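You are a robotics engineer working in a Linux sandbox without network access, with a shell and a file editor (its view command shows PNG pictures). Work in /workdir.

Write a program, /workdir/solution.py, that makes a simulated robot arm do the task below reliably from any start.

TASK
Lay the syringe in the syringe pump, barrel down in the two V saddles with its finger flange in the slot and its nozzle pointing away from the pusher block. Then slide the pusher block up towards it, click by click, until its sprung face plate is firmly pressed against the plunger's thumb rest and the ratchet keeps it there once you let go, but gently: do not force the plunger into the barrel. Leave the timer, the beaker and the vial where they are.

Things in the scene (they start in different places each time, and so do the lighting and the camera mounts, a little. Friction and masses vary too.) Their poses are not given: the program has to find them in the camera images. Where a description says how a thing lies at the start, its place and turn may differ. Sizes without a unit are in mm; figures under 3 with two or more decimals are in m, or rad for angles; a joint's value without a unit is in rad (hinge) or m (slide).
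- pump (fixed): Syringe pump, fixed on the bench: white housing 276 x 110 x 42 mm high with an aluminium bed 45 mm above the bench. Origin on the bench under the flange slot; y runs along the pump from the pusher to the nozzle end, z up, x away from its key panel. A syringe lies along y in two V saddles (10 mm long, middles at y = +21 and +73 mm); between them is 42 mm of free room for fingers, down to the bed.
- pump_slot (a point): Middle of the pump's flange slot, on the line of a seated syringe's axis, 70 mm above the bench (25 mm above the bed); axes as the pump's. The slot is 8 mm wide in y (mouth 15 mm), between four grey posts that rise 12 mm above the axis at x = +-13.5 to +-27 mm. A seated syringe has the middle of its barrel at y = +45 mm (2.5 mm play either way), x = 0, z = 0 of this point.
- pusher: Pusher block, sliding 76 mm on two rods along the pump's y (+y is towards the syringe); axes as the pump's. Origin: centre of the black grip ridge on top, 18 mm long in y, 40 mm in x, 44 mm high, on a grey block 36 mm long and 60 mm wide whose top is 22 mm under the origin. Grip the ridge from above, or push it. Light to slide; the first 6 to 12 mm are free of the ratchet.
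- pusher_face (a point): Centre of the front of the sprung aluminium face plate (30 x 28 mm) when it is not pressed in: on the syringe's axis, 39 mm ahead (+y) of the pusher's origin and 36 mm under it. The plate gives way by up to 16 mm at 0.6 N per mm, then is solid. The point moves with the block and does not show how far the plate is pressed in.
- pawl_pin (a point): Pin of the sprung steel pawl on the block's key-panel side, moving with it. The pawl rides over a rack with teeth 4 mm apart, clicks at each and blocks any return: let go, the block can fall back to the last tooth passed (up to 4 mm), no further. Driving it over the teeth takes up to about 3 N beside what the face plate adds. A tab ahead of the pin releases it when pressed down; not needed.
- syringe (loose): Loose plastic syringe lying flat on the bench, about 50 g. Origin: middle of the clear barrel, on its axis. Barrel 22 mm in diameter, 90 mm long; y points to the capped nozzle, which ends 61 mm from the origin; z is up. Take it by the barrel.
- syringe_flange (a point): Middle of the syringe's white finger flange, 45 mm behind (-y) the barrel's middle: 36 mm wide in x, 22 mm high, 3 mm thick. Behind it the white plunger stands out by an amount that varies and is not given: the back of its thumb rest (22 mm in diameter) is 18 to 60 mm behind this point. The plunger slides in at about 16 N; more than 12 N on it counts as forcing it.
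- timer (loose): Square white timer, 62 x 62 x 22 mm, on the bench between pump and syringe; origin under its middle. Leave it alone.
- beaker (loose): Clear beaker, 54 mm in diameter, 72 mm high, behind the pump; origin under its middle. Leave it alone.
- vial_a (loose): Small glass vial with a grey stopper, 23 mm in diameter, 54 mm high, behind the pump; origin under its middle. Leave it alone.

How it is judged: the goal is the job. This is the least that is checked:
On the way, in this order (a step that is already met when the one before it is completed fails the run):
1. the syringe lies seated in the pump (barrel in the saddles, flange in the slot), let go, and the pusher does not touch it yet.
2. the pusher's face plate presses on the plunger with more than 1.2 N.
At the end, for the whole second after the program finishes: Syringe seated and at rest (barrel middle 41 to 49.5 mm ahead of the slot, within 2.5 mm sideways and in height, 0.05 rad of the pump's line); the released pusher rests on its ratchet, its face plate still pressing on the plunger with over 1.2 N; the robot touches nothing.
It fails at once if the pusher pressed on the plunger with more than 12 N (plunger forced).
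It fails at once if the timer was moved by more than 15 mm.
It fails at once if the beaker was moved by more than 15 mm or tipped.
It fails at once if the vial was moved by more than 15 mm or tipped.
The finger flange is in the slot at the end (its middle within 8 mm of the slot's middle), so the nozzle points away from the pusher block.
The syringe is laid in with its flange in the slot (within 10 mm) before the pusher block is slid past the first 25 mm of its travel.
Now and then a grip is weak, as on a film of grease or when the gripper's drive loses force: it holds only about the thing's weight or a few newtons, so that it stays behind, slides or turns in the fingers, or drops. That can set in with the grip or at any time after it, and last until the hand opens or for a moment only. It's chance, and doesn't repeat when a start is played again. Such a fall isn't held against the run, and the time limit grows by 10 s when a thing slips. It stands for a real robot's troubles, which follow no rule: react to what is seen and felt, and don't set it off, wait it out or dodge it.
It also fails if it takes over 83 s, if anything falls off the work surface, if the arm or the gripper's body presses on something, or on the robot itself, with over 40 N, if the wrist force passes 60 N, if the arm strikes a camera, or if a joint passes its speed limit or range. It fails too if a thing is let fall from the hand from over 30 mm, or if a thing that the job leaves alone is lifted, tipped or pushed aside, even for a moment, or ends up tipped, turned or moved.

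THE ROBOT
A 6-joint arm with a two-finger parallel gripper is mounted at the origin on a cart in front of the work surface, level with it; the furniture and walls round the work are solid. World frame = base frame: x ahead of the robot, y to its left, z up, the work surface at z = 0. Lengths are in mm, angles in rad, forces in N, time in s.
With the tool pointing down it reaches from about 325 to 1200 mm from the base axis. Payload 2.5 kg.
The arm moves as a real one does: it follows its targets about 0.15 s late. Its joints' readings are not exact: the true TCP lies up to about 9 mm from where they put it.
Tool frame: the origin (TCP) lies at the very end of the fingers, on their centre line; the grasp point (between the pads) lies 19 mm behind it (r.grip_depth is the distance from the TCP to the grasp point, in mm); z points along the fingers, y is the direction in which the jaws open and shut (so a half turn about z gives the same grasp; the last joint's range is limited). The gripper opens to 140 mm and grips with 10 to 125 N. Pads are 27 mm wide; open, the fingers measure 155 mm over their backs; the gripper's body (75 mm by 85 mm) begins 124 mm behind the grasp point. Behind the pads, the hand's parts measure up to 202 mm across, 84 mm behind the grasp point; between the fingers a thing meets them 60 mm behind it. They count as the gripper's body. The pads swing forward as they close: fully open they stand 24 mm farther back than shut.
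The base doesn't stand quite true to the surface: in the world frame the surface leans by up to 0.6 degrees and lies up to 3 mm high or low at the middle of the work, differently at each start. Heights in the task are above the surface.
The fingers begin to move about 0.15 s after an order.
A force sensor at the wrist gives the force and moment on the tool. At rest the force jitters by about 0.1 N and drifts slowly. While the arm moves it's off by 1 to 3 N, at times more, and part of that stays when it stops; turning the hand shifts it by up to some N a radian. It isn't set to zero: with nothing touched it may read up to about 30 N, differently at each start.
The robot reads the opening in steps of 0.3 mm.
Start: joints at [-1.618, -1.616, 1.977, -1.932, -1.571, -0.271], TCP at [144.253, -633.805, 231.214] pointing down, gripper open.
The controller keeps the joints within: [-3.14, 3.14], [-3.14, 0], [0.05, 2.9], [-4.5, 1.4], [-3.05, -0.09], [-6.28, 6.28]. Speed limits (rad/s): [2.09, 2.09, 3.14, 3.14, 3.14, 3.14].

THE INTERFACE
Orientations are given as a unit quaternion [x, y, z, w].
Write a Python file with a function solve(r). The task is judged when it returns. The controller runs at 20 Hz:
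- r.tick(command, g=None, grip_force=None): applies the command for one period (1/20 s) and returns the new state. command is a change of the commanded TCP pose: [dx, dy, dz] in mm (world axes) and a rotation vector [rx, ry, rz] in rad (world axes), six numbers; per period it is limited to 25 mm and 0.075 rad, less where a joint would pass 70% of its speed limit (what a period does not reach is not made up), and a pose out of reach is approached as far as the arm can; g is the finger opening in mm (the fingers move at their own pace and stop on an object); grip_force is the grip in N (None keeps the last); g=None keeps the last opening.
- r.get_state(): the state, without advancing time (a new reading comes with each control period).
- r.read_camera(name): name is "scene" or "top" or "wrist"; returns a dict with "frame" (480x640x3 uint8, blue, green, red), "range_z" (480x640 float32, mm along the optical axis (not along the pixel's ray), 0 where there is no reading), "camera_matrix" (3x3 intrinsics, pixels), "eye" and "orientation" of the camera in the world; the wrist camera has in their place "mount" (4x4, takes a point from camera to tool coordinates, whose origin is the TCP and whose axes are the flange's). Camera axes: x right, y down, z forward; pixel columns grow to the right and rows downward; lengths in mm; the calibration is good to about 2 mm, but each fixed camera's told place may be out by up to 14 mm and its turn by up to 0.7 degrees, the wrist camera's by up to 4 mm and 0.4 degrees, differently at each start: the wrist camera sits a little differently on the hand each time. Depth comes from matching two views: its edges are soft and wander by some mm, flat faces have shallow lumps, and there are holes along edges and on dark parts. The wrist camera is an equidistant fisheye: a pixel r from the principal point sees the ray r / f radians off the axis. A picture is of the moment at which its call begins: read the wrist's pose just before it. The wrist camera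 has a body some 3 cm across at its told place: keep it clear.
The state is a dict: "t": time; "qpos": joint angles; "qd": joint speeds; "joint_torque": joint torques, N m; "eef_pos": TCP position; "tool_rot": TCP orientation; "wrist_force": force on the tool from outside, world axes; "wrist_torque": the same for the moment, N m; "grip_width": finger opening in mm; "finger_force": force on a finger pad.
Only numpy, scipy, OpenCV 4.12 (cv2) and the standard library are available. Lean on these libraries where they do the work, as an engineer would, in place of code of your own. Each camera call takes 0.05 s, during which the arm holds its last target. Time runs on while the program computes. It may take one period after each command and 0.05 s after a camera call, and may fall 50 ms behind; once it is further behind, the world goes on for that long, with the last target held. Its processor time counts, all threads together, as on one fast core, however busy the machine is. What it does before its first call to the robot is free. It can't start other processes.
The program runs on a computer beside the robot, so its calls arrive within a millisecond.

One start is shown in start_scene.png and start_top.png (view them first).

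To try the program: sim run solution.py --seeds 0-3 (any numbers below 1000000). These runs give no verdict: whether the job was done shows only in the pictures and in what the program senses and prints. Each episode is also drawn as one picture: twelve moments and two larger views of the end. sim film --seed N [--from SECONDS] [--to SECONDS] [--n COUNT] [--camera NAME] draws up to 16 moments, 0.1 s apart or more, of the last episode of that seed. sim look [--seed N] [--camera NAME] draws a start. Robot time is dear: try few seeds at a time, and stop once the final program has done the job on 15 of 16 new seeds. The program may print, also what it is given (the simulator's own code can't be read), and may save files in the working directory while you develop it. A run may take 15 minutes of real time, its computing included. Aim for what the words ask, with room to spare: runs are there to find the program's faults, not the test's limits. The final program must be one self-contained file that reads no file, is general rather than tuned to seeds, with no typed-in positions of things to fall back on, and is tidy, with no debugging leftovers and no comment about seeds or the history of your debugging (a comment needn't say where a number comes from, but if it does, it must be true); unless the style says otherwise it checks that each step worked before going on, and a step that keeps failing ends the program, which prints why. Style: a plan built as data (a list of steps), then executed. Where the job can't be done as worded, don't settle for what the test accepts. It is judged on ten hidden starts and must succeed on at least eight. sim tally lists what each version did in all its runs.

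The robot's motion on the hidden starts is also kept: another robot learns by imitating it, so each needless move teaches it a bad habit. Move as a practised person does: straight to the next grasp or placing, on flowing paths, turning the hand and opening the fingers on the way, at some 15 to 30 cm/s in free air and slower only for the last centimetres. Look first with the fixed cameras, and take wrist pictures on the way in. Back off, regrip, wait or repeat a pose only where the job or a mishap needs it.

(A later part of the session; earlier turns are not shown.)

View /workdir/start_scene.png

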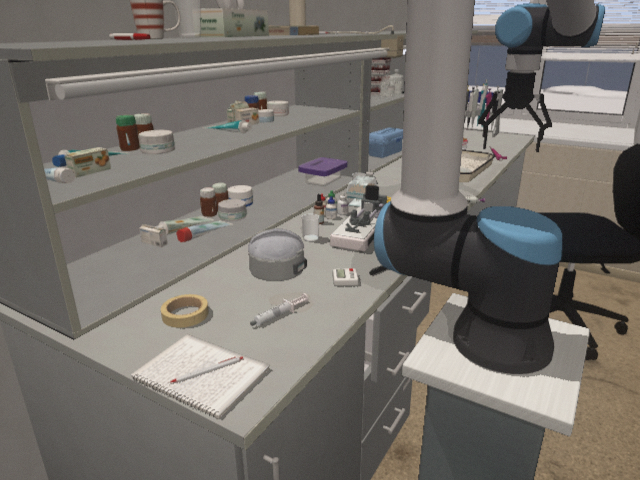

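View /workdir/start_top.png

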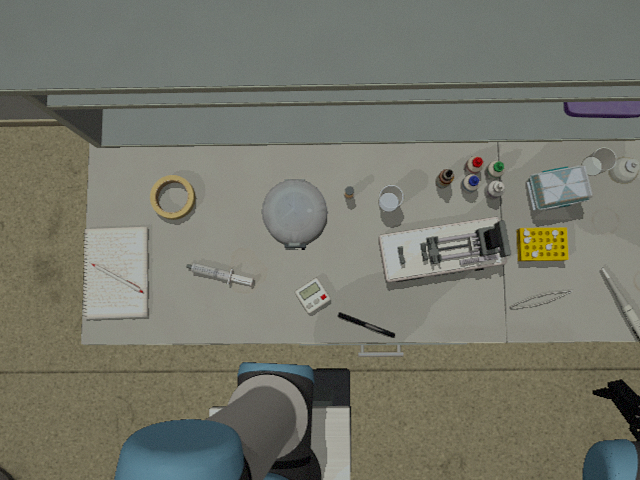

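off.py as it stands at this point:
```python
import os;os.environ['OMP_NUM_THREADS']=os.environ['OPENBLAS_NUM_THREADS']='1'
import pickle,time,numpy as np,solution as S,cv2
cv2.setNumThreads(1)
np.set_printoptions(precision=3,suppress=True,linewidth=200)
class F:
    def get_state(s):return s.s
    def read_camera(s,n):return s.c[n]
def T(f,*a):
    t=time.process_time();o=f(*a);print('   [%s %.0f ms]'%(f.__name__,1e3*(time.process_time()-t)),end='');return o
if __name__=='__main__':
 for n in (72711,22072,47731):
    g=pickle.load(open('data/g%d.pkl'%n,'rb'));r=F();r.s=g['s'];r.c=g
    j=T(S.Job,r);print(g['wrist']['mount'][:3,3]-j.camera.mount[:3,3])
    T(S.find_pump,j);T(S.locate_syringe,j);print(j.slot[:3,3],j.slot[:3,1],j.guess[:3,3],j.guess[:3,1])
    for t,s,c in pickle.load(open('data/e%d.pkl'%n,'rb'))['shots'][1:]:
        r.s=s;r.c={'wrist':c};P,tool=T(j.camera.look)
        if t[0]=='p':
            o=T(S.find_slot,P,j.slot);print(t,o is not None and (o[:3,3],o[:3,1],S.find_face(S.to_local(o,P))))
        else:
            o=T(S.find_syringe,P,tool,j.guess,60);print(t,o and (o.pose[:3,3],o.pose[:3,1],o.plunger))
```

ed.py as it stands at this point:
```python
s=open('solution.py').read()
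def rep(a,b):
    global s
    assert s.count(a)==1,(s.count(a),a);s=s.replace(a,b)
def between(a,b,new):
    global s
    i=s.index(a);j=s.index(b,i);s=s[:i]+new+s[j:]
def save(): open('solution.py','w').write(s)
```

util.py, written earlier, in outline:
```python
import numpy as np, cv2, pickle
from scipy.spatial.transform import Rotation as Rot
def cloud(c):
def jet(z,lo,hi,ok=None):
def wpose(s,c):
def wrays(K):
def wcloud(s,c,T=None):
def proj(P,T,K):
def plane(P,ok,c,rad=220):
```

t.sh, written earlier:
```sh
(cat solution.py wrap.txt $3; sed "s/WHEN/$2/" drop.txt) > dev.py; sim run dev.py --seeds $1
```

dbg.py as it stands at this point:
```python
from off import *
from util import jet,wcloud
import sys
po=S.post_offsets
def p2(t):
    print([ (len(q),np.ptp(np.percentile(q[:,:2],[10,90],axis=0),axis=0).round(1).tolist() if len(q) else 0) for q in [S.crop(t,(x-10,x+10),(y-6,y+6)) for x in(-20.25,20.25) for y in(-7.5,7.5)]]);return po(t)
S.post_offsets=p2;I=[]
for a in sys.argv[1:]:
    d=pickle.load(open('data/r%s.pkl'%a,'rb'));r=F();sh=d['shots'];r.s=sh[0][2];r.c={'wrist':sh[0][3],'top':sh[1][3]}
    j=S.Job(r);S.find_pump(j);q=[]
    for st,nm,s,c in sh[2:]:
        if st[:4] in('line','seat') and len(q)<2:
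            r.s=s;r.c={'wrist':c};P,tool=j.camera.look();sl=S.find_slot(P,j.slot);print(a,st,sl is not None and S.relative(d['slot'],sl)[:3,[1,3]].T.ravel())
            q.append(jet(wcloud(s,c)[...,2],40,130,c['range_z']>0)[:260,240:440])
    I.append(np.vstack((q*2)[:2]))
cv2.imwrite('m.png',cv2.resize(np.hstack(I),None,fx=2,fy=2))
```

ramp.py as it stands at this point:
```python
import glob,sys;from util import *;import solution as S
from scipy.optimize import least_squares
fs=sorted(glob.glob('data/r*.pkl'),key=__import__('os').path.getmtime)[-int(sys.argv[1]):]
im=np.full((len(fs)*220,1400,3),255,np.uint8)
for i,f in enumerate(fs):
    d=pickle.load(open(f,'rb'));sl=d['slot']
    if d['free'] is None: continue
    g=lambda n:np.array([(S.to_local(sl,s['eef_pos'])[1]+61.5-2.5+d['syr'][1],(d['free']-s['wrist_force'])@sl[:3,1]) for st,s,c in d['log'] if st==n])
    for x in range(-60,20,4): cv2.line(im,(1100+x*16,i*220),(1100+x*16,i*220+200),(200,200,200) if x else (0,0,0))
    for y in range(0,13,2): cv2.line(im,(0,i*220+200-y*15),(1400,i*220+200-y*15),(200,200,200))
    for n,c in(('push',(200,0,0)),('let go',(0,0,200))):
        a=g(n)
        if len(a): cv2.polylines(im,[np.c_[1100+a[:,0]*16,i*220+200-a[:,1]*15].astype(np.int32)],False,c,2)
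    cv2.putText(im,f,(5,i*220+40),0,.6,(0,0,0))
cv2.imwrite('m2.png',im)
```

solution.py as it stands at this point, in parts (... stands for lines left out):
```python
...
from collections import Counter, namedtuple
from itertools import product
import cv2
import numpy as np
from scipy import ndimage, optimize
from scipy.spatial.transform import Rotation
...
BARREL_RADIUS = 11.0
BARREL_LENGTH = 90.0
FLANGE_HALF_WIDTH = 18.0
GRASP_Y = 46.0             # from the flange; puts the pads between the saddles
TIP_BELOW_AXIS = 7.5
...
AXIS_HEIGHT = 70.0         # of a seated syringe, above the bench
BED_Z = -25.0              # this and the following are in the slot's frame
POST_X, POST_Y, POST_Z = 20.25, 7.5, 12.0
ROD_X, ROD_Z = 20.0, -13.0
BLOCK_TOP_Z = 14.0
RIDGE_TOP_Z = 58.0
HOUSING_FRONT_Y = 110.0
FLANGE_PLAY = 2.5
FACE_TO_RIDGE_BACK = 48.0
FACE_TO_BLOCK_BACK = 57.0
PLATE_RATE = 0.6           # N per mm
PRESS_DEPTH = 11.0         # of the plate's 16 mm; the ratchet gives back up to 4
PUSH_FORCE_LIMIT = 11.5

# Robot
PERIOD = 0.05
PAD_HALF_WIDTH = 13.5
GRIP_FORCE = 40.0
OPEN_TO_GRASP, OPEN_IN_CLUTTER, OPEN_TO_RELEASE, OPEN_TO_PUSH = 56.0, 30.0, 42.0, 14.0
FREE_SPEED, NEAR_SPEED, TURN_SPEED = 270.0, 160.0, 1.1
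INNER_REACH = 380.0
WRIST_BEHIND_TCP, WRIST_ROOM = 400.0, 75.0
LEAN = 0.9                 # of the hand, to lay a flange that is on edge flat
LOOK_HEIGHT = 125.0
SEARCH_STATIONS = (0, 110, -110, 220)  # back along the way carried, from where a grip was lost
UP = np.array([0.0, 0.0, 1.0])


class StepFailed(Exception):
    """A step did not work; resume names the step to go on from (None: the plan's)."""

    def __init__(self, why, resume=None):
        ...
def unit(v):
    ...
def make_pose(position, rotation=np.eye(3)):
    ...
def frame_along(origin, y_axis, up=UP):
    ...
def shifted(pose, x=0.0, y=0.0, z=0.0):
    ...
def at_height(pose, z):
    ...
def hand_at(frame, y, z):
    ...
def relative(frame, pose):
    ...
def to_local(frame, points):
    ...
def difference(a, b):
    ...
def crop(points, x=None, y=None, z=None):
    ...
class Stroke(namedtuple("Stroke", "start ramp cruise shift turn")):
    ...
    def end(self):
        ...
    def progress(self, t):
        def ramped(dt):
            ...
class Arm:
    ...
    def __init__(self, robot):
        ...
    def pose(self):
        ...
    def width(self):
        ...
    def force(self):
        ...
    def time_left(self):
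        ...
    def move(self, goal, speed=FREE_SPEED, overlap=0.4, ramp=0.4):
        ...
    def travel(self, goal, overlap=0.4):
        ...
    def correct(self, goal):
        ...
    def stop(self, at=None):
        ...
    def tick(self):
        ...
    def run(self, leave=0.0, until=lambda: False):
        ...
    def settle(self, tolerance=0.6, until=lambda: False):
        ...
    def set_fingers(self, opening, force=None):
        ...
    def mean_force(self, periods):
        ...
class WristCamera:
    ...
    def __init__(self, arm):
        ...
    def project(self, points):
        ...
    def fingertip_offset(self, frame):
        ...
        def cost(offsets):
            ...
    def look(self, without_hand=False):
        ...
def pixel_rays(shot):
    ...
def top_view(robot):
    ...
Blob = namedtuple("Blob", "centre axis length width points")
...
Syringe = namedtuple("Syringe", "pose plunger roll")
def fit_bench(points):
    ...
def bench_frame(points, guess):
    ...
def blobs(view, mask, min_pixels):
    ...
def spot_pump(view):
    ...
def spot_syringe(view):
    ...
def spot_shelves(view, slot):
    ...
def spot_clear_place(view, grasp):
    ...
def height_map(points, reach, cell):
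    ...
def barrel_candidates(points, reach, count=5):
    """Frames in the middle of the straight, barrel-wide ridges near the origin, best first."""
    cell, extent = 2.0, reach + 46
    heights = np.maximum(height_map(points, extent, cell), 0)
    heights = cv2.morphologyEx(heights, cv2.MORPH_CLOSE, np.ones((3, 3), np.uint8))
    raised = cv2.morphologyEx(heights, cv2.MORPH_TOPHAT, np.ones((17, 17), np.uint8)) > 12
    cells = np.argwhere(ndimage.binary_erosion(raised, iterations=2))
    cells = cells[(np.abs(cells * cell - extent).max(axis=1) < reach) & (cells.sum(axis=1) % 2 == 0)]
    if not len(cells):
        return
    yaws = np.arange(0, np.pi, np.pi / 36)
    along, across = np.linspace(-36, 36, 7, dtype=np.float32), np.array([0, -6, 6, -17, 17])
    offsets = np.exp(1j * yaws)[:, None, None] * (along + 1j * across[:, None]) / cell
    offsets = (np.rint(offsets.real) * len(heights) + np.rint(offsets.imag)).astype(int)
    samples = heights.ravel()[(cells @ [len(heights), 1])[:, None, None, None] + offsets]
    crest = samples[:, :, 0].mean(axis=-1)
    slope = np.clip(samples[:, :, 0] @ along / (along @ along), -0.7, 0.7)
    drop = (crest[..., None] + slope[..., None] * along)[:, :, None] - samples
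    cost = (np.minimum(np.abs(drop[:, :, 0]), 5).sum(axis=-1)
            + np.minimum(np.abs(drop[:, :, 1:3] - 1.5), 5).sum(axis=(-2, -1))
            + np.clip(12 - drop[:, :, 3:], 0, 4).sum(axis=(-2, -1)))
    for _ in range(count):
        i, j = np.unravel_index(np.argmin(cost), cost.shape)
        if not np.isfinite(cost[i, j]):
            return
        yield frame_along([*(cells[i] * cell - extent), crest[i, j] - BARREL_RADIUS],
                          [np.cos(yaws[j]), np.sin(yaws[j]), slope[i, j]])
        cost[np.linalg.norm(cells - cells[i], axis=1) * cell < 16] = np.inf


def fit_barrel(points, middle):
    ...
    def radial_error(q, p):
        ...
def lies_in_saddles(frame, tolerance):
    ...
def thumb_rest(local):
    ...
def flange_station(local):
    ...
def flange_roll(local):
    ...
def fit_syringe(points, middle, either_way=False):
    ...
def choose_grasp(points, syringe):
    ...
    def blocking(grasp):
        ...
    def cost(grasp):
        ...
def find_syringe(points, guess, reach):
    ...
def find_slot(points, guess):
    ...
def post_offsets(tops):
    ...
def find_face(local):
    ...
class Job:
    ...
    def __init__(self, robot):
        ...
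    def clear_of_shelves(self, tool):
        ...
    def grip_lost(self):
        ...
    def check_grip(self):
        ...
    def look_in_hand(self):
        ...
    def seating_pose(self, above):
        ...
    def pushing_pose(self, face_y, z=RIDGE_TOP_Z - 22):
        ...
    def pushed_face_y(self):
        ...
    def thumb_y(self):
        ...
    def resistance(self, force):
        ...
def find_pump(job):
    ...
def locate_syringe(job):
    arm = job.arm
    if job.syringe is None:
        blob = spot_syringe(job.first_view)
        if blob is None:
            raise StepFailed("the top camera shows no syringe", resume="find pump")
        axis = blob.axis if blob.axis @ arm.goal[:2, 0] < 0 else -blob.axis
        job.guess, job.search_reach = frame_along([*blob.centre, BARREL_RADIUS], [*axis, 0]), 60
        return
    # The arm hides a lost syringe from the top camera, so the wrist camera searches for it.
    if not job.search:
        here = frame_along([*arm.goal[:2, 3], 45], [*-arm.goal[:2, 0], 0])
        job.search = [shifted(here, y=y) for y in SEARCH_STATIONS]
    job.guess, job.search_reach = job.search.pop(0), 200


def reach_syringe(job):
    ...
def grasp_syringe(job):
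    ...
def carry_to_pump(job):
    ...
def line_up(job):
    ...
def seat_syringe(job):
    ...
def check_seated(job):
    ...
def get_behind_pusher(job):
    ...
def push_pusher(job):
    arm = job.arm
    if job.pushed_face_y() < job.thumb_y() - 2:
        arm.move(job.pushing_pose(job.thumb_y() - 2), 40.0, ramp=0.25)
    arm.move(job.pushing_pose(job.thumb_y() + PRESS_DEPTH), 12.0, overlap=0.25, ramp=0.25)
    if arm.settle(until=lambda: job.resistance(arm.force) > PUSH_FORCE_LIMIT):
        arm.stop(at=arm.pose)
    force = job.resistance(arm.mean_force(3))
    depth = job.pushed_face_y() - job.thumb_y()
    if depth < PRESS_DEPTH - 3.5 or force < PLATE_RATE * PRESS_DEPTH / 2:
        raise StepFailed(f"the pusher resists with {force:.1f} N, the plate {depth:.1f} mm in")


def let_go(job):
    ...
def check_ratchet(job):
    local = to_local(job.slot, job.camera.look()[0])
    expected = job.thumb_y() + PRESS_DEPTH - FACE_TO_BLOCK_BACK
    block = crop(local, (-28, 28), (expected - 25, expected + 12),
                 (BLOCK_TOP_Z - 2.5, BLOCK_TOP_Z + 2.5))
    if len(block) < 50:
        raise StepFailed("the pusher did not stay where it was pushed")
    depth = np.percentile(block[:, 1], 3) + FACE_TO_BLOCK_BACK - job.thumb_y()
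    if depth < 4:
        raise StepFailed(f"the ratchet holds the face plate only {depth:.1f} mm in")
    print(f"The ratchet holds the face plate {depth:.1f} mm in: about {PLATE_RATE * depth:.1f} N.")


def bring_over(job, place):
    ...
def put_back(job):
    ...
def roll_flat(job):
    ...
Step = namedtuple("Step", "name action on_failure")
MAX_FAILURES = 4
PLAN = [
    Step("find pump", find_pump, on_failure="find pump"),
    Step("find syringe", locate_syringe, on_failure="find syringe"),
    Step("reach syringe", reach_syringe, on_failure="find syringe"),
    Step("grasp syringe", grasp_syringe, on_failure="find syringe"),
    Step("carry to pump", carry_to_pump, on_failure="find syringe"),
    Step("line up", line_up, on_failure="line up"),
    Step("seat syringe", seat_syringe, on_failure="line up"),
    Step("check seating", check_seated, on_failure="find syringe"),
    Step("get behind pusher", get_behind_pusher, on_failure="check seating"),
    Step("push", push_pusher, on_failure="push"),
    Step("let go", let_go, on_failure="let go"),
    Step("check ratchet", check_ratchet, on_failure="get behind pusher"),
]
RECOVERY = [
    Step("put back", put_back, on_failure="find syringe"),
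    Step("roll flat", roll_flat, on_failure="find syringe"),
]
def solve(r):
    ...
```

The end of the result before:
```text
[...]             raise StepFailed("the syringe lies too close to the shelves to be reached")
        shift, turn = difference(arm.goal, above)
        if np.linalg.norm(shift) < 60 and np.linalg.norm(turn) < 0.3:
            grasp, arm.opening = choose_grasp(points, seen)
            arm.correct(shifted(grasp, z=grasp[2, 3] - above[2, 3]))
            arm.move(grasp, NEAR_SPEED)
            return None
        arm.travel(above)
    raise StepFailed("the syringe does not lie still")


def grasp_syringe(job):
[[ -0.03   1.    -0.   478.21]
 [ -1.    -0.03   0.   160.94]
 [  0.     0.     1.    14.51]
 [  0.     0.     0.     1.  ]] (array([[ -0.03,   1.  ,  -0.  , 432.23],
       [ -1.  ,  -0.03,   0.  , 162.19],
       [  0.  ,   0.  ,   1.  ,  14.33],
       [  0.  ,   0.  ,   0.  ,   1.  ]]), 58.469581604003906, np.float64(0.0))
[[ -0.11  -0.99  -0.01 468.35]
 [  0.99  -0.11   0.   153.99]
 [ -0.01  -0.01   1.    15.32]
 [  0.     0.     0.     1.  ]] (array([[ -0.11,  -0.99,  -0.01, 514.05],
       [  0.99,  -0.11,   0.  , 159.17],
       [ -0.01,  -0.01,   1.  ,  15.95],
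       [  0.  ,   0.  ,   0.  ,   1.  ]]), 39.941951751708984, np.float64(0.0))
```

```bash
cd /workdir; wc -l solution.py; grep -n "^def \|^class \|    def " solution.py | awk -F'[ (]+' '{print $2,$3}' | sort | uniq -d; cat > dbg.py <<'E'
from off import *
for a in (5227,38991,24748):
    d=pickle.load(open('data/r%s.pkl'%a,'rb'));r=F();sh=d['shots'];r.s=sh[0][2];r.c={'wrist':sh[0][3],'top':sh[1][3]}
    j=S.Job(r);S.find_pump(j);ab=S.hand_at(d['guess'],0,155);print(j.shelf_x,S.shifted(ab,z=-400)[:3,3],j.clear_of_shelves(ab))
    print([(st[:5],s['eef_pos'].round().tolist()) for st,n,s,c in sh[-5:]])
E
python3 dbg.py; sed -n 585,670p solution.py
```

```text
938 solution.py
def __init__
def cost
701.9083 [476.07  163.339 569.502] True
[('reach', [472.0, 155.0, 169.0]), ('reach', [472.0, 155.0, 170.0]), ('reach', [472.0, 155.0, 170.0]), ('reach', [472.0, 155.0, 170.0]), ('reach', [472.0, 155.0, 170.0])]
680.28143 [460.402 156.44  570.258] True
[('reach', [452.0, 164.0, 169.0]), ('reach', [452.0, 164.0, 170.0]), ('reach', [452.0, 164.0, 170.0]), ('reach', [452.0, 164.0, 170.0]), ('reach', [452.0, 164.0, 170.0])]
689.51953 [445.959 155.483 572.369] True
[('carry', [450.0, 154.0, 67.0]), ('line ', [494.0, -142.0, 152.0]), ('seat ', [509.0, -212.0, 125.0]), ('check', [512.0, -218.0, 102.0]), ('check', [493.0, -361.0, 212.0])]
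    top = crop(local, (-13, 13), (-92, -66), (BLOCK_TOP_Z - 3, BLOCK_TOP_Z + 4))
    return float(np.percentile(top[:, 1], 95)) if len(top) > 20 else None


# ---------------------------------------------------------------- steps

class Job:
    """The robot and what it has found out so far."""

    def __init__(self, robot):
        self.robot = robot
        self.arm = Arm(robot)
        self.camera = WristCamera(self.arm)
        self.first_view = None    # top view of the untouched bench
        self.slot = None          # frame of the pump's slot
        self.shelf_x = None       # front of the shelves
        self.guess = None         # rough frame of the barrel's middle ...
        self.search_reach = None  # ... and how far out it may be
        self.search = []          # guesses left to try for a lost syringe
        self.syringe = None       # as last seen
        self.plungers = []        # plunger lengths measured in the hand
        self.first_grasp = None   # tool pose over the clear spot the syringe came from
        self.in_hand = None       # the syringe's frame in the tool's
        self.face_y = None        # face plate before the push, in the slot's frame
        self.free_force = None    # wrist reading just before the push

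    def clear_of_shelves(self, tool):
        return shifted(tool, z=-WRIST_BEHIND_TCP)[0, 3] < self.shelf_x - WRIST_ROOM

    def grip_lost(self):
        return not -7 < self.arm.width - 2 * BARREL_RADIUS < 4

    def check_grip(self):
        if self.grip_lost():
            self.arm.stop()
            raise StepFailed("the syringe slipped out of the fingers", resume="find syringe")

    def look_in_hand(self):
        """Measure how the syringe sits in the fingers, and return the view's points."""
        self.check_grip()
        points, tool = self.camera.look()
        seen = fit_syringe(points, shifted(tool @ self.in_hand, y=BARREL_LENGTH / 2))
        if seen is not None:
            hand = relative(seen.pose, tool)
            self.syringe, self.in_hand = seen, np.linalg.inv(hand)
            if abs(hand[1, 3] - GRASP_Y) < 5 and abs(hand[1, 2]) < 0.25 and abs(seen.roll) < 0.3:
                self.plungers.append(seen.plunger)
                return points
        self.arm.stop()
        self.arm.settle()
        self.check_grip()
        if abs(self.syringe.roll) > 0.7:
            raise StepFailed("the syringe is held with its flange on edge", resume="roll flat")
        raise StepFailed("the syringe sits askew in the fingers", resume="put back")

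    def seating_pose(self, above):
        return shifted(self.slot, z=above) @ np.linalg.inv(self.in_hand)

    def pushing_pose(self, face_y, z=RIDGE_TOP_Z - 22):
        """The pads' edges against the back of the ridge when the face point is at face_y."""
        return hand_at(self.slot, face_y - FACE_TO_RIDGE_BACK - PAD_HALF_WIDTH, z)

    def pushed_face_y(self):
        return relative(self.slot, self.arm.pose)[1, 3] + PAD_HALF_WIDTH + FACE_TO_RIDGE_BACK

    def thumb_y(self):
        """The back of the thumb rest once the flange bears on the front posts."""
        return FLANGE_PLAY - np.median(self.plungers or [self.syringe.plunger])

    def resistance(self, force):
        return (self.free_force - force) @ self.slot[:3, 1]


def find_pump(job):
    job.first_view = top_view(job.robot)
    job.slot = spot_pump(job.first_view)
    if job.slot is None:
        raise StepFailed("the top camera shows no pump")
    job.shelf_x = spot_shelves(job.first_view, job.slot)


def locate_syringe(job):
    arm = job.arm
    if job.syringe is None:
        blob = spot_syringe(job.first_view)
        if blob is None:
```

```bash
cd /workdir; (sh t.sh 9 "s.step=='line up' and st['t']-s.t0>0.05";sh t.sh 14 "s.step=='line up'"; sh t.sh 16 "s.step=='seat syringe'";  sh t.sh 17-18 "st['eef_pos'][1]<70 and st['t']-s.t0>0.5") | grep -v "drawn\|run$"
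```

```text
seed 9: ran (31.9 s)
  peaks (forces smoothed over 0.04 s; joint_speed as a share of its limit): {'wrist_N': 22.75, 'joint_speed': 0.5}
  printed:
    DROP at 7.8
    Step 'seat syringe' failed: the syringe slipped out of the fingers.
    Step 'carry to pump' failed: the syringe is held with its flange on edge.
    The ratchet holds the face plate 6.2 mm in: about 3.7 N.
    Done: the syringe is seated and the pusher presses on its plunger.
    5227 find 0.1 | find 0.1 | reach 0.1 | grasp 4.0 | hand[-0.  45.9 -7.2] pitch -0.000 | carry 5.8 | hand[-0.1 45.6 -6.7] pitch -0.002 | line 7.7 | seat 8.1 | hand[-0.1 45.8 -6.7] pitch 0.001 | at[ 0.3  0.8 36.9] | find 8.3 | reach 8.3 | grasp 9.3 | hand[-0.  39.8 -7.2] pitch -0.000 | carry 11.0 | hand[ 0.1 39.9 -6.9] pitch -0.001 | roll 11.8 | find 17.9 | reach 17.9 | grasp 18.6 | hand[-0.  46.2 -7.3] pitch -0.000 | carry 20.6 | hand[-0.2 45.7 -6.6] pitch -0.002 | line 22.5 | seat 22.9 | hand[ 0.1 45.8 -6.7] pitch -0.004 | at[-0.  -0.   0.4] | check 24.2 | get 24.8 | push 26.6 | L 58.1 face -77.9 depth 10.1 F 9.9 max 10.0 | let 29.1 | check 30.6
seed 14: ran (31.85 s)
  peaks (forces smoothed over 0.04 s; joint_speed as a share of its limit): {'wrist_N': 15.65, 'joint_speed': 0.39}
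  printed:
    DROP at 6.85
    Step 'seat syringe' failed: the syringe slipped out of the fingers.
    Step 'carry to pump' failed: the syringe is held with its flange on edge.
    The ratchet holds the face plate 6.9 mm in: about 4.1 N.
    Done: the syringe is seated and the pusher presses on its plunger.
    38991 find 0.1 | find 0.1 | reach 0.1 | grasp 3.5 | hand[-0.  46.1 -7.3] pitch -0.000 | carry 5.2 | hand[ 0.1 46.2 -6.6] pitch 0.002 | line 6.8 | seat 7.2 | hand[-0.1 46.3 -6.6] pitch -0.003 | at[-0.5  1.8 38.8] | find 7.5 | reach 7.5 | grasp 9.2 | hand[-0.  61.6 -7.8] pitch -0.000 | carry 10.9 | hand[ 0.  61.6 -6.9] pitch 0.003 | roll 11.7 | find 17.6 | reach 17.6 | grasp 18.2 | hand[-0.  45.7 -7.3] pitch -0.000 | carry 20.2 | hand[ 0.  46.2 -6.6] pitch -0.000 | line 22.1 | seat 22.4 | hand[-0.  46.3 -6.5] pitch 0.002 | at[-0.   0.   0.4] | check 23.8 | get 24.3 | push 26.1 | L 38.6 face -77.4 depth 10.1 F 10.5 max 10.6 | let 29.1 | check 30.5
seed 16: ran (16.1 s)
  peaks (forces smoothed over 0.04 s; joint_speed as a share of its limit): {'wrist_N': 11.48, 'joint_speed': 0.35}
  printed:
    DROP at 7.8
    The ratchet holds the face plate 9.7 mm in: about 5.8 N.
    Done: the syringe is seated and the pusher presses on its plunger.
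    40241 find 0.1 | find 0.1 | reach 0.1 | grasp 3.7 | hand[-0.  46.  -7.3] pitch -0.000 | carry 5.5 | hand[-0.  46.  -6.8] pitch -0.004 | line 7.4 | seat 7.8 | hand[-0.1 45.8 -6.7] pitch -0.005 | at[ 0.1  0.  25.9] | check 8.6 | get 9.1 | push 10.8 | L 57.0 face -75.8 depth 10.2 F 9.9 max 10.0 | let 13.3 | check 14.8
seed 17: ran (22.8 s)
  peaks (forces smoothed over 0.04 s; joint_speed as a share of its limit): {'wrist_N': 9.77, 'joint_speed': 0.33}
  printed:
    DROP at 6.3
    Step 'carry to pump' failed: the syringe slipped out of the fingers.
    Step 'reach syringe' failed: the wrist camera shows no syringe.
    The ratchet holds the face plate 6.2 mm in: about 3.7 N.
    Done: the syringe is seated and the pusher presses on its plunger.
    9131 find 0.1 | find 0.1 | reach 0.1 | grasp 3.6 | hand[-0.  45.9 -7.3] pitch -0.000 | carry 5.3 | hand[ 0.1 46.  -7. ] pitch -0.002 | find 6.7 | reach 6.7 | find 8.0 | reach 8.0 | grasp 9.4 | hand[-0.  45.8 -7.3] pitch -0.000 | carry 11.3 | hand[ 0.1 46.1 -6.9] pitch -0.002 | line 12.6 | seat 12.9 | hand[ 0.  45.9 -6.9] pitch -0.001 | at[-0.  -0.   0.4] | check 14.3 | get 14.9 | push 16.6 | L 28.8 face -80.4 depth 10.1 F 9.3 max 9.3 | let 20.1 | check 21.4
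seed 18: ran (30.55 s)
  peaks (forces smoothed over 0.04 s; joint_speed as a share of its limit): {'wrist_N': 10.87, 'joint_speed': 0.36}
  printed:
    DROP at 6.65
    Step 'carry to pump' failed: the syringe slipped out of the fingers.
    Step 'carry to pump' failed: the syringe sits askew in the fingers.
    The ratchet holds the face plate 7.5 mm in: about 4.5 N.
    Done: the syringe is seated and the pusher presses on its plunger.
    98102 find 0.1 | find 0.1 | reach 0.1 | grasp 3.7 | hand[-0.  46.  -7.3] pitch -0.000 | carry 5.5 | hand[ 0.1 46.4 -7. ] pitch 0.002 | find 7.1 | reach 7.1 | grasp 8.9 | hand[-0.  63.9 -7.3] pitch -0.000 | carry 10.8 | hand[ 0.1 63.9 -7. ] pitch -0.002 | put 11.7 | find 15.4 | reach 15.4 | grasp 16.6 | hand[-0.  46.  -7.3] pitch -0.000 | carry 18.6 | hand[ 0.1 46.2 -7. ] pitch -0.003 | line 20.6 | seat 20.9 | hand[ 0.3 46.2 -6.9] pitch -0.000 | at[-0.   0.   0.4] | check 22.4 | get 22.9 | push 24.6 | L 38.7 face -80.4 depth 10.1 F 9.9 max 10.1 | let 27.8 | check 29.2
```

```bash
cd /workdir; python3 - <<'E'
from ed import *
rep('''        here = frame_along([*arm.goal[:2, 3], 45], [*-arm.goal[:2, 0], 0])
        job.search = [shifted(here, y=y) for y in SEARCH_STATIONS]
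''','''        x, y = arm.goal[:2, 3]
        job.search = [frame_along([x, y + dy, AXIS_HEIGHT + BED_Z], [*-arm.goal[:2, 0], 0])
                      for dy in SEARCH_STATIONS]
''')
rep("# back along the way carried, from where a grip was lost","# along the bench, from where a grip was lost")
rep("        self.free_force = None ","        self.press_depth = PRESS_DEPTH\n        self.free_force = None ")
rep("job.pushing_pose(job.thumb_y() + PRESS_DEPTH)","job.pushing_pose(job.thumb_y() + job.press_depth)")
rep("    if depth < 4:\n","    if depth < LEAST_HELD_DEPTH:\n        job.press_depth, job.face_y = PRESS_DEPTH + 1.5, job.thumb_y() + depth\n")
rep("PUSH_FORCE_LIMIT = 11.5\n","LEAST_HELD_DEPTH = 4.0\nPUSH_FORCE_LIMIT = 11.5    # at the wrist, so the ratchet's drag is included\n")
rep('''        if lies_in_saddles(relative(job.slot, seen.pose), 1.5) and abs(seen.roll) < 0.2 \\
                and abs(relative(job.slot, seen.pose)[1, 3]) < FLANGE_PLAY + 0.5:
            return "check seating"
''','''        in_slot = relative(job.slot, seen.pose)
        if lies_in_saddles(in_slot, 1.5) and abs(in_slot[1, 3]) < 3 and abs(seen.roll) < 0.2:
            return "check seating"  # it fell into place
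''')
save()
E
cat > prof.py <<'E'
import glob;from util import *;import solution as S
im=np.full((660,1800,3),255,np.uint8)
for i,n in enumerate((96557,40241)):
    L=pickle.load(open('data/r%d.pkl'%n,'rb'))['log'];t=np.array([l[1]['t'] for l in L]);p=np.array([l[1]['eef_pos'] for l in L]);v=np.linalg.norm(np.diff(p,axis=0),axis=1)/np.diff(t)
    for y in(0,150,300):cv2.line(im,(0,i*330+320-y),(1800,i*330+320-y),(190,190,190))
    cv2.polylines(im,[np.c_[t[1:]*100,i*330+320-v].astype(np.int32)],False,(200,0,0),2)
    for k in range(1,len(L)):
        if L[k][0]!=L[k-1][0]:cv2.putText(im,L[k][0][:4],(int(t[k]*100),i*330+15),0,.45,(0,0,0))
cv2.imwrite('m.png',im)
for f in glob.glob('data/r*.pkl'):
    d=pickle.load(open(f,'rb'));q=np.array([S.to_local(d['slot'],s['eef_pos']) for st,s,c in d['log'] if st[:3]=='get'])
    if not len(q):continue
    back=q[-1,1]+7;over=q[(q[:,1]>back-1)&(q[:,1]<back+46)]
    e=np.array([S.relative(d['slot'],S.make_pose(s['eef_pos'],Rot.from_quat(s['tool_rot']).as_matrix())@d['in_hand'])[:3,3] for st,s,c in d['log'] if st[:4]=='seat'])
    print(f,'over ridge %.1f'%(over[:,2].min()-58),'xy err entering posts',abs(e[e[:,2]<24][:,:2]).max(0).round(1) if (e[:,2]<24).any() else '')
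E
python3 prof.py; awk 'length>100{print FILENAME": "FNR}' solution.py; sed -n '1,52p;/^def find_pump/,$p' solution.py
```

View /workdir/m.png

```text
data/r40241.pkl over ridge 16.0 xy err entering posts [0.4 0.4]
data/r24748.pkl over ridge 15.9 xy err entering posts [0.2 0.1]
data/r9131.pkl over ridge 16.9 xy err entering posts [0.2 0.1]
data/r38991.pkl over ridge 16.3 xy err entering posts [0.1 0.1]
data/r98102.pkl over ridge 16.8 xy err entering posts [0.2 0.1]
data/r45428.pkl over ridge 16.2 xy err entering posts [0.2 0.1]
data/r31309.pkl over ridge 16.1 xy err entering posts [0.2 0.1]
data/r80137.pkl over ridge 16.7 xy err entering posts [0.2 0.2]
data/r5227.pkl over ridge 16.4 xy err entering posts [0.2 0.1]
data/r73050.pkl over ridge 15.8 xy err entering posts [0.2 0.2]
data/r60394.pkl over ridge 16.7 xy err entering posts [0.2 0.1]
data/r29040.pkl over ridge 15.8 xy err entering posts [0.9 1.1]
data/r35057.pkl over ridge 16.3 xy err entering posts [0.2 0.1]
data/r16639.pkl over ridge 16.8 xy err entering posts [0.4 0.2]
data/r96616.pkl over ridge 15.8 xy err entering posts [0.2 0.1]
data/r47169.pkl over ridge 16.1 xy err entering posts [0.3 0.2]
data/r92337.pkl over ridge 16.3 xy err entering posts [0.1 0.2]
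data/r96557.pkl over ridge 15.9 xy err entering posts [0.1 0.1]
data/r67942.pkl over ridge 15.7 xy err entering posts [0.1 0.1]
solution.py: 416
"""Lay a syringe in a syringe pump and ratchet the pusher up against its plunger.

The job is the list PLAN at the end of the file; solve() executes it.
Units are mm, rad, N and s. Poses are 4x4 matrices. The syringe's frame has its
origin in the finger flange and the slot's frame in the middle of the slot, both
with y towards the nozzle and z up, so the two coincide when the syringe is seated.
"""
from collections import Counter, namedtuple
from itertools import product

import cv2
import numpy as np
from scipy import ndimage, optimize
from scipy.spatial.transform import Rotation

# Syringe
BARREL_RADIUS = 11.0
BARREL_LENGTH = 90.0
FLANGE_HALF_WIDTH = 18.0
GRASP_Y = 46.0             # from the flange; puts the pads between the saddles
TIP_BELOW_AXIS = 7.5

# Pump
AXIS_HEIGHT = 70.0         # of a seated syringe, above the bench
BED_Z = -25.0              # this and the following are in the slot's frame
POST_X, POST_Y, POST_Z = 20.25, 7.5, 12.0
ROD_X, ROD_Z = 20.0, -13.0
BLOCK_TOP_Z = 14.0
RIDGE_TOP_Z = 58.0
HOUSING_FRONT_Y = 110.0
FLANGE_PLAY = 2.5
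FACE_TO_RIDGE_BACK = 48.0
FACE_TO_BLOCK_BACK = 57.0
PLATE_RATE = 0.6           # N per mm
PRESS_DEPTH = 11.0         # of the plate's 16 mm; the ratchet gives back up to 4
LEAST_HELD_DEPTH = 4.0
PUSH_FORCE_LIMIT = 11.5    # at the wrist, so the ratchet's drag is included

# Robot
PERIOD = 0.05
PAD_HALF_WIDTH = 13.5
GRIP_FORCE = 40.0
OPEN_TO_GRASP, OPEN_IN_CLUTTER, OPEN_TO_RELEASE, OPEN_TO_PUSH = 56.0, 30.0, 42.0, 14.0
FREE_SPEED, NEAR_SPEED, TURN_SPEED = 270.0, 160.0, 1.1
INNER_REACH = 380.0
WRIST_BEHIND_TCP, WRIST_ROOM = 400.0, 75.0
LEAN = 0.9                 # of the hand, to lay a flange that is on edge flat
LOOK_HEIGHT = 125.0
SEARCH_STATIONS = (0, 110, -110, 220)  # along the bench, from where a grip was lost
UP = np.array([0.0, 0.0, 1.0])


def find_pump(job):
    job.first_view = top_view(job.robot)
    job.slot = spot_pump(job.first_view)
    if job.slot is None:
        raise StepFailed("the top camera shows no pump")
    job.shelf_x = spot_shelves(job.first_view, job.slot)


def locate_syringe(job):
    arm = job.arm
    if job.syringe is None:
        blob = spot_syringe(job.first_view)
        if blob is None:
            raise StepFailed("the top camera shows no syringe", resume="find pump")
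        axis = blob.axis if blob.axis @ arm.goal[:2, 0] < 0 else -blob.axis
        job.guess, job.search_reach = frame_along([*blob.centre, BARREL_RADIUS], [*axis, 0]), 60
        return
    # The arm hides a lost syringe from the top camera, so the wrist camera searches for it.
    if not job.search:
        x, y = arm.goal[:2, 3]
        job.search = [frame_along([x, y + dy, AXIS_HEIGHT + BED_Z], [*-arm.goal[:2, 0], 0])
                      for dy in SEARCH_STATIONS]
    job.guess, job.search_reach = job.search.pop(0), 200


def reach_syringe(job):
    arm = job.arm
    above = hand_at(job.guess, 0, LOOK_HEIGHT)
    if arm.goal[2, 3] < above[2, 3] - 20:
        arm.move(at_height(arm.goal, above[2, 3]))
        arm.run(leave=0.5)
    arm.opening = OPEN_TO_GRASP
    arm.travel(above, overlap=0.5)
    for _ in range(3):
        arm.run(leave=0.15)
        points, _ = job.camera.look(without_hand=True)
        seen = find_syringe(points, job.guess, job.search_reach)
        if seen is None:
            arm.settle()
            raise StepFailed("the wrist camera shows no syringe")
        job.syringe, job.search = seen, []
        in_slot = relative(job.slot, seen.pose)
        if lies_in_saddles(in_slot, 1.5) and abs(in_slot[1, 3]) < 3 and abs(seen.roll) < 0.2:
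            return "check seating"  # it fell into place
        job.guess, job.search_reach = shifted(seen.pose, y=GRASP_Y), 60
        above = hand_at(job.guess, 0, max(arm.goal[2, 3] - job.guess[2, 3], 100))
        if not job.clear_of_shelves(above):
            raise StepFailed("the syringe lies too close to the shelves to be reached")
        shift, turn = difference(arm.goal, above)
        if np.linalg.norm(shift) < 60 and np.linalg.norm(turn) < 0.3:
            grasp, arm.opening = choose_grasp(points, seen)
            arm.correct(shifted(grasp, z=grasp[2, 3] - above[2, 3]))
            arm.move(grasp, NEAR_SPEED)
            return None
        arm.travel(above)
    raise StepFailed("the syringe does not lie still")


def grasp_syringe(job):
    arm = job.arm
    arm.run(leave=0.55)
    seen = fit_syringe(job.camera.look()[0], shifted(job.syringe.pose, y=BARREL_LENGTH / 2))
    if seen is not None:
        arm.correct(seen.pose @ relative(job.syringe.pose, arm.goal))
        job.syringe = seen
    free = arm.force
    if arm.settle(tolerance=2.0, until=lambda: (arm.force - free)[2] > 8):
        arm.stop(at=shifted(arm.pose, z=-4))
    arm.set_fingers(0.0, GRIP_FORCE)
    if job.grip_lost():
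        width = arm.width
        arm.set_fingers(max(width + 6, OPEN_IN_CLUTTER))
        raise StepFailed(f"the fingers closed to {width:.0f} mm, not on the barrel")
    _, y, z = relative(job.syringe.pose, arm.pose)[:3, 3]
    job.in_hand = np.linalg.inv(hand_at(np.eye(4), y, z))
    if job.first_grasp is None:
        job.first_grasp = arm.goal


def carry_to_pump(job):
    arm = job.arm
    start, end = arm.goal, job.seating_pose(above=55)
    way = end[:2, 3] - start[:2, 3]
    beneath = crop(to_local(frame_along([*start[:2, 3], 0], [*way, 0]),
                            job.first_view[::2, ::2].reshape(-1, 3)),
                   (-55, 55), (0, np.linalg.norm(way)), (0, 200))
    height = max(end[2, 3], beneath[:, 2].max(initial=0) + 35, start[2, 3] + 45)
    arm.move(at_height(start, height))
    lift_time = arm.time_left
    arm.travel(at_height(end, height), overlap=lift_time - 0.3)
    arm.run(leave=arm.time_left - 0.55, until=job.grip_lost)
    job.look_in_hand()
    arm.run(leave=0.38, until=job.grip_lost)
    job.check_grip()


def line_up(job):
    arm = job.arm
    slot = find_slot(job.look_in_hand(), job.slot)
    if slot is None:
        if arm.time_left == 0:
            arm.move(shifted(arm.goal, x=-25), NEAR_SPEED)
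        arm.run(until=job.grip_lost)
        raise StepFailed("the wrist camera does not show the pump's slot")
    job.slot = slot
    arm.correct(job.seating_pose(above=36))
    arm.run(leave=0.1, until=job.grip_lost)


def seat_syringe(job):
    arm = job.arm
    job.look_in_hand()
    arm.move(job.seating_pose(above=6), 70.0, ramp=0.25)
    arm.move(job.seating_pose(above=0.4), 15.0, overlap=0.25, ramp=0.25)
    free = arm.mean_force(4)
    if arm.settle(until=lambda: (arm.force - free)[2] > 4 or job.grip_lost()):
        arm.stop(at=arm.pose)
    height = relative(job.slot, arm.pose @ job.in_hand)[2, 3]
    if height > 5 and not job.grip_lost():
        arm.move(job.seating_pose(above=45), NEAR_SPEED)
        arm.settle()
        raise StepFailed(f"the syringe met something {height:.0f} mm above its seat")
    arm.set_fingers(OPEN_TO_RELEASE)


def check_seated(job):
    arm = job.arm
    arm.move(hand_at(job.slot, GRASP_Y, RIDGE_TOP_Z + 20), 200.0)
    arm.run(leave=0.35)
    local = crop(to_local(job.slot, job.camera.look()[0]), (-30, 30), (-130, 120))
    barrel = fit_barrel(local, make_pose([0, BARREL_LENGTH / 2, 0]))
    thumb = thumb_rest(local)
    if (barrel is None or thumb is None or not lies_in_saddles(barrel, 2.5)
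            or abs(thumb + FLANGE_PLAY - job.thumb_y()) > FLANGE_PLAY + 2.5):
        raise StepFailed("the syringe is not seated in the pump")
    job.face_y = find_face(local)
    if job.face_y is None:
        raise StepFailed("the wrist camera does not show the face plate", resume="check seating")


def get_behind_pusher(job):
    arm = job.arm
    arm.move(job.pushing_pose(job.face_y - 7, z=RIDGE_TOP_Z + 20))
    arm.run(leave=0.7)
    arm.opening = OPEN_TO_PUSH
    arm.move(job.pushing_pose(job.face_y - 7), NEAR_SPEED, overlap=0.3, ramp=0.35)
    free = arm.force
    if arm.settle(tolerance=1.5, until=lambda: (arm.force - free)[2] > 10):
        arm.stop(at=arm.pose)
        arm.move(shifted(arm.goal, z=-40), NEAR_SPEED)
        arm.run()
        raise StepFailed("the fingers met something on the way down behind the pusher")
    job.free_force = arm.mean_force(3)


def push_pusher(job):
    arm = job.arm
    if job.pushed_face_y() < job.thumb_y() - 2:
        arm.move(job.pushing_pose(job.thumb_y() - 2), 40.0, ramp=0.25)
    arm.move(job.pushing_pose(job.thumb_y() + job.press_depth), 12.0, overlap=0.25, ramp=0.25)
    if arm.settle(until=lambda: job.resistance(arm.force) > PUSH_FORCE_LIMIT):
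        arm.stop(at=arm.pose)
    force = job.resistance(arm.mean_force(3))
    depth = job.pushed_face_y() - job.thumb_y()
    if depth < PRESS_DEPTH - 3.5 or force < PLATE_RATE * PRESS_DEPTH / 2:
        raise StepFailed(f"the pusher resists with {force:.1f} N, the plate {depth:.1f} mm in")


def let_go(job):
    arm = job.arm
    clear_y = job.pushed_face_y() - 9
    arm.move(job.pushing_pose(clear_y), 25.0, ramp=0.2)
    arm.move(job.pushing_pose(clear_y, z=RIDGE_TOP_Z + 80), 200.0, overlap=0.15)
    arm.settle(tolerance=3.0)


def check_ratchet(job):
    local = to_local(job.slot, job.camera.look()[0])
    expected = job.thumb_y() + PRESS_DEPTH - FACE_TO_BLOCK_BACK
    block = crop(local, (-28, 28), (expected - 25, expected + 12),
                 (BLOCK_TOP_Z - 2.5, BLOCK_TOP_Z + 2.5))
    if len(block) < 50:
        raise StepFailed("the pusher did not stay where it was pushed")
    depth = np.percentile(block[:, 1], 3) + FACE_TO_BLOCK_BACK - job.thumb_y()
    if depth < LEAST_HELD_DEPTH:
        job.press_depth, job.face_y = PRESS_DEPTH + 1.5, job.thumb_y() + depth
        raise StepFailed(f"the ratchet holds the face plate only {depth:.1f} mm in")
    print(f"The ratchet holds the face plate {depth:.1f} mm in: about {PLATE_RATE * depth:.1f} N.")


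def bring_over(job, place):
    """Carry the syringe to above the tool pose place, clear of what stands on the bench."""
    arm = job.arm
    shift, turn = difference(arm.goal, place)
    if np.linalg.norm(shift[:2]) > 60 or np.linalg.norm(turn) > 0.5:
        arm.move(at_height(arm.goal, max(arm.goal[2, 3], LOOK_HEIGHT + 40)))
    arm.travel(at_height(place, arm.goal[2, 3]))
    arm.run(leave=0.4, until=job.grip_lost)
    job.check_grip()


def put_back(job):
    """Lay a badly held syringe on the clear spot it came from; the bench levels it."""
    arm = job.arm
    bring_over(job, job.first_grasp)
    free = arm.force
    arm.move(shifted(job.first_grasp, z=-9), 100.0, ramp=0.6)
    if arm.settle(until=lambda: (arm.force - free)[2] > 25):
        arm.stop(at=arm.pose)
    arm.set_fingers(OPEN_TO_GRASP)
    return "find syringe"


def roll_flat(job):
    """Lay down a syringe whose flange is on edge, the hand leaning away from the pump."""
    arm, side = job.arm, np.sign(job.syringe.roll)
    away = np.sign(job.first_grasp[1, 3] - job.slot[1, 3]) * np.array([0.0, 1.0, 0.0])
    axis = frame_along([*spot_clear_place(job.first_view, job.first_grasp),
                        job.first_grasp[2, 3] + TIP_BELOW_AXIS], side * np.cross(away, UP))
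    lean = make_pose([0, 0, 0], Rotation.from_rotvec([0, -side * LEAN, 0]).as_matrix())
    lying = hand_at(axis @ lean, 0, -TIP_BELOW_AXIS)
    bring_over(job, hand_at(axis, 0, 0))
    upright = arm.goal
    arm.move(at_height(lying, lying[2, 3] + 22), NEAR_SPEED)
    arm.move(at_height(lying, lying[2, 3] + 4), 12.0)
    arm.run(leave=1.3)
    free = arm.force
    arm.settle(until=lambda: (arm.force - free)[2] > 3)
    arm.stop(at=at_height(arm.pose, arm.pose[2, 3] + 3))
    arm.set_fingers(2 * BARREL_RADIUS + 6)
    arm.move(shifted(arm.goal, z=-35), 80.0)
    arm.move(upright, overlap=0.2)
    arm.run(leave=0.5)
    return "find syringe"


# ---------------------------------------------------------------- plan

# An action raises StepFailed if it did not work. It may return the name of the
# step to go on with; otherwise the next in the list follows.
Step = namedtuple("Step", "name action on_failure")
MAX_FAILURES = 4

PLAN = [
    Step("find pump", find_pump, on_failure="find pump"),
    Step("find syringe", locate_syringe, on_failure="find syringe"),
    Step("reach syringe", reach_syringe, on_failure="find syringe"),
    Step("grasp syringe", grasp_syringe, on_failure="find syringe"),
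    Step("carry to pump", carry_to_pump, on_failure="find syringe"),
    Step("line up", line_up, on_failure="line up"),
    Step("seat syringe", seat_syringe, on_failure="line up"),
    Step("check seating", check_seated, on_failure="find syringe"),
    Step("get behind pusher", get_behind_pusher, on_failure="check seating"),
    Step("push", push_pusher, on_failure="push"),
    Step("let go", let_go, on_failure="let go"),
    Step("check ratchet", check_ratchet, on_failure="get behind pusher"),
]

RECOVERY = [
    Step("put back", put_back, on_failure="find syringe"),
    Step("roll flat", roll_flat, on_failure="find syringe"),
]


def solve(r):
    job = Job(r)
    steps = RECOVERY + PLAN
    names = [step.name for step in steps]
    failures = Counter()
    index = steps.index(PLAN[0])
    while index < len(steps):
        step = steps[index]
        try:
            following = step.action(job)
        except StepFailed as failure:
            failures[step.name] += 1
            print(f"Step '{step.name}' failed: {failure}.")
            if failures[step.name] > MAX_FAILURES:
                print(f"Giving up: step '{step.name}' keeps failing.")
                return
            following = failure.resume or step.on_failure
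        index = index + 1 if following is None else names.index(following)
    print("Done: the syringe is seated and the pusher presses on its plunger.")
```

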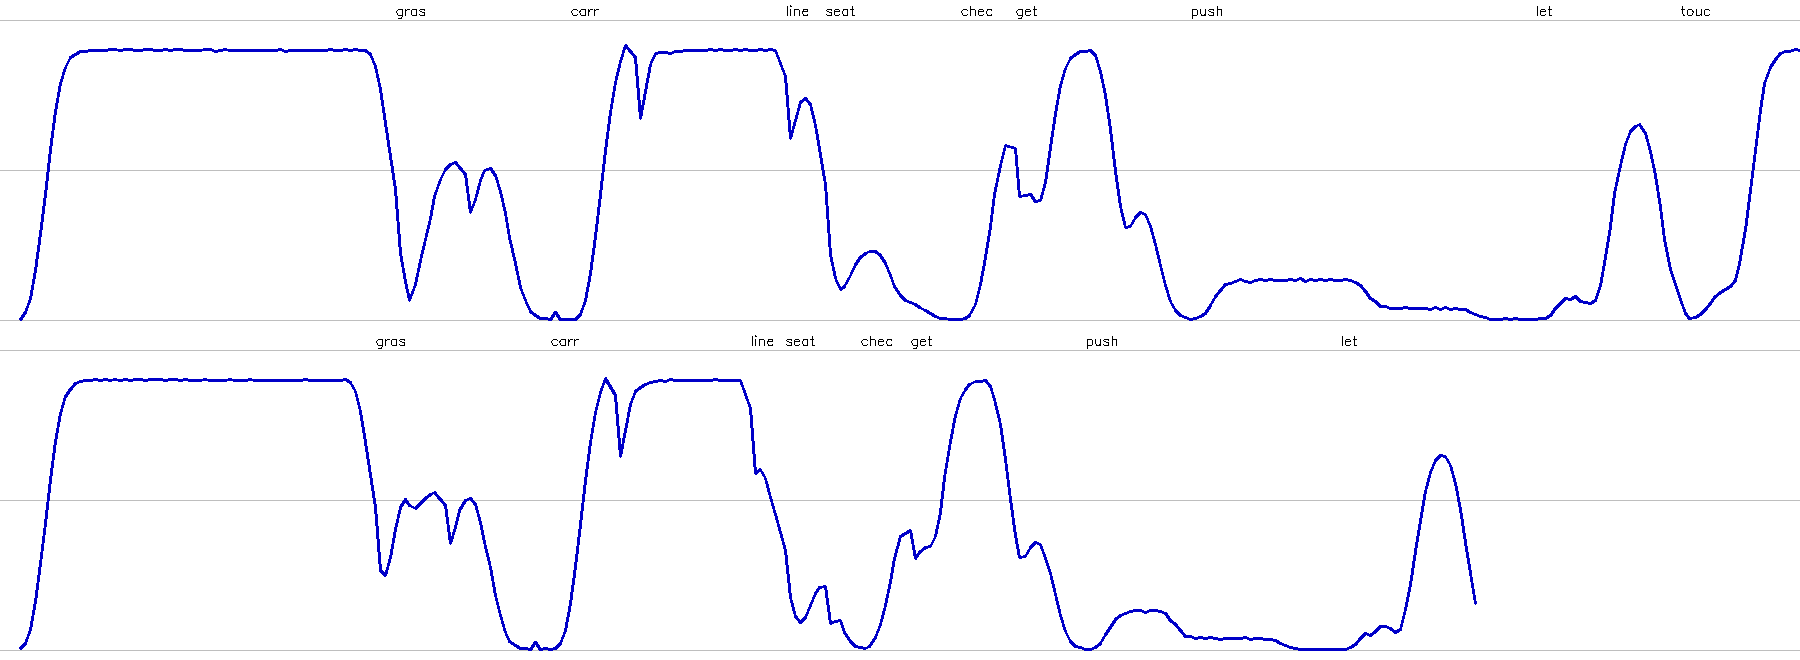

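```bash
cd /workdir; python3 - <<'E'
from ed import *
rep('''    arm.travel(above, overlap=0.5)
    for _ in range(3):
        arm.run(leave=0.15)
        points''','''    arm.travel(above, overlap=0.5)
    if job.syringe is None:  # on the open bench, so the hand may start down before it looks
        arm.move(shifted(above, z=35), NEAR_SPEED, overlap=0.45, ramp=0.3)
        arm.run(leave=0.33)
    else:
        arm.run(leave=0.15)
    for _ in range(3):
        points''')
rep('''        arm.travel(above)
    raise''','''        arm.travel(above)
        arm.run(leave=0.15)
    raise''')
rep("job.guess[2, 3], 100))","job.guess[2, 3], 85))")
rep('''        job.guess, job.search_reach = frame_along([*blob.centre, BARREL_RADIUS], [*axis, 0]), 60
''','''        middle = blob.centre + (blob.length / 2 - MIDDLE_TO_NOZZLE) * axis
        job.guess, job.search_reach = frame_along([*middle, BARREL_RADIUS], [*axis, 0]), 70
''')
rep("FLANGE_HALF_WIDTH = 18.0\n","MIDDLE_TO_NOZZLE = 61.0\nFLANGE_HALF_WIDTH = 18.0\n")
rep('''    lift_time = arm.time_left
    arm.travel(at_height(end, height), overlap=lift_time - 0.3)
    arm.run(leave=arm.time_left - 0.55''','''    in_the_open = np.linalg.norm(start[:3, 3] - job.first_grasp[:3, 3]) < 30
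    arm.travel(at_height(end, height), overlap=arm.time_left - 0.3 if in_the_open else 0.3)
    arm.run(leave=arm.time_left - 0.55''')
rep('''    cells = cells[(np.abs(cells * cell - extent).max(axis=1) < reach) & (cells.sum(axis=1) % 2 == 0)]
''','''    cells = cells[np.abs(cells * cell - extent).max(axis=1) < reach]
    cells = cells[cells.sum(axis=1) % 2 == 0]
''')
save()
E
sim run solution.py --seeds 100-103
```

```text
seed 100: ran (17.1 s)
  peaks (forces smoothed over 0.04 s; joint_speed as a share of its limit): {'wrist_N': 10.78, 'joint_speed': 0.36}
  printed:
    The ratchet holds the face plate 6.1 mm in: about 3.6 N.
    Done: the syringe is seated and the pusher presses on its plunger.
seed 101: ran (17.8 s)
  peaks (forces smoothed over 0.04 s; joint_speed as a share of its limit): {'wrist_N': 10.25, 'joint_speed': 0.35}
  printed:
    The ratchet holds the face plate 8.6 mm in: about 5.1 N.
    Done: the syringe is seated and the pusher presses on its plunger.
seed 102: ran (20.3 s)
  peaks (forces smoothed over 0.04 s; joint_speed as a share of its limit): {'wrist_N': 21.01, 'joint_speed': 0.32}
  printed:
    Step 'carry to pump' failed: the syringe slipped out of the fingers.
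    The ratchet holds the face plate 6.1 mm in: about 3.7 N.
    Done: the syringe is seated and the pusher presses on its plunger.
seed 103: ran (17.05 s)
  peaks (forces smoothed over 0.04 s; joint_speed as a share of its limit): {'wrist_N': 11.51, 'joint_speed': 0.36}
  printed:
    The ratchet holds the face plate 5.8 mm in: about 3.5 N.
    Done: the syringe is seated and the pusher presses on its plunger.
seed 100 drawn, picture: /workdir/pics/film_39_100.png
seed 101 drawn, picture: /workdir/pics/film_39_101.png
seed 102 drawn, picture: /workdir/pics/film_39_102.png
seed 103 drawn, picture: /workdir/pics/film_39_103.png
4 run
```

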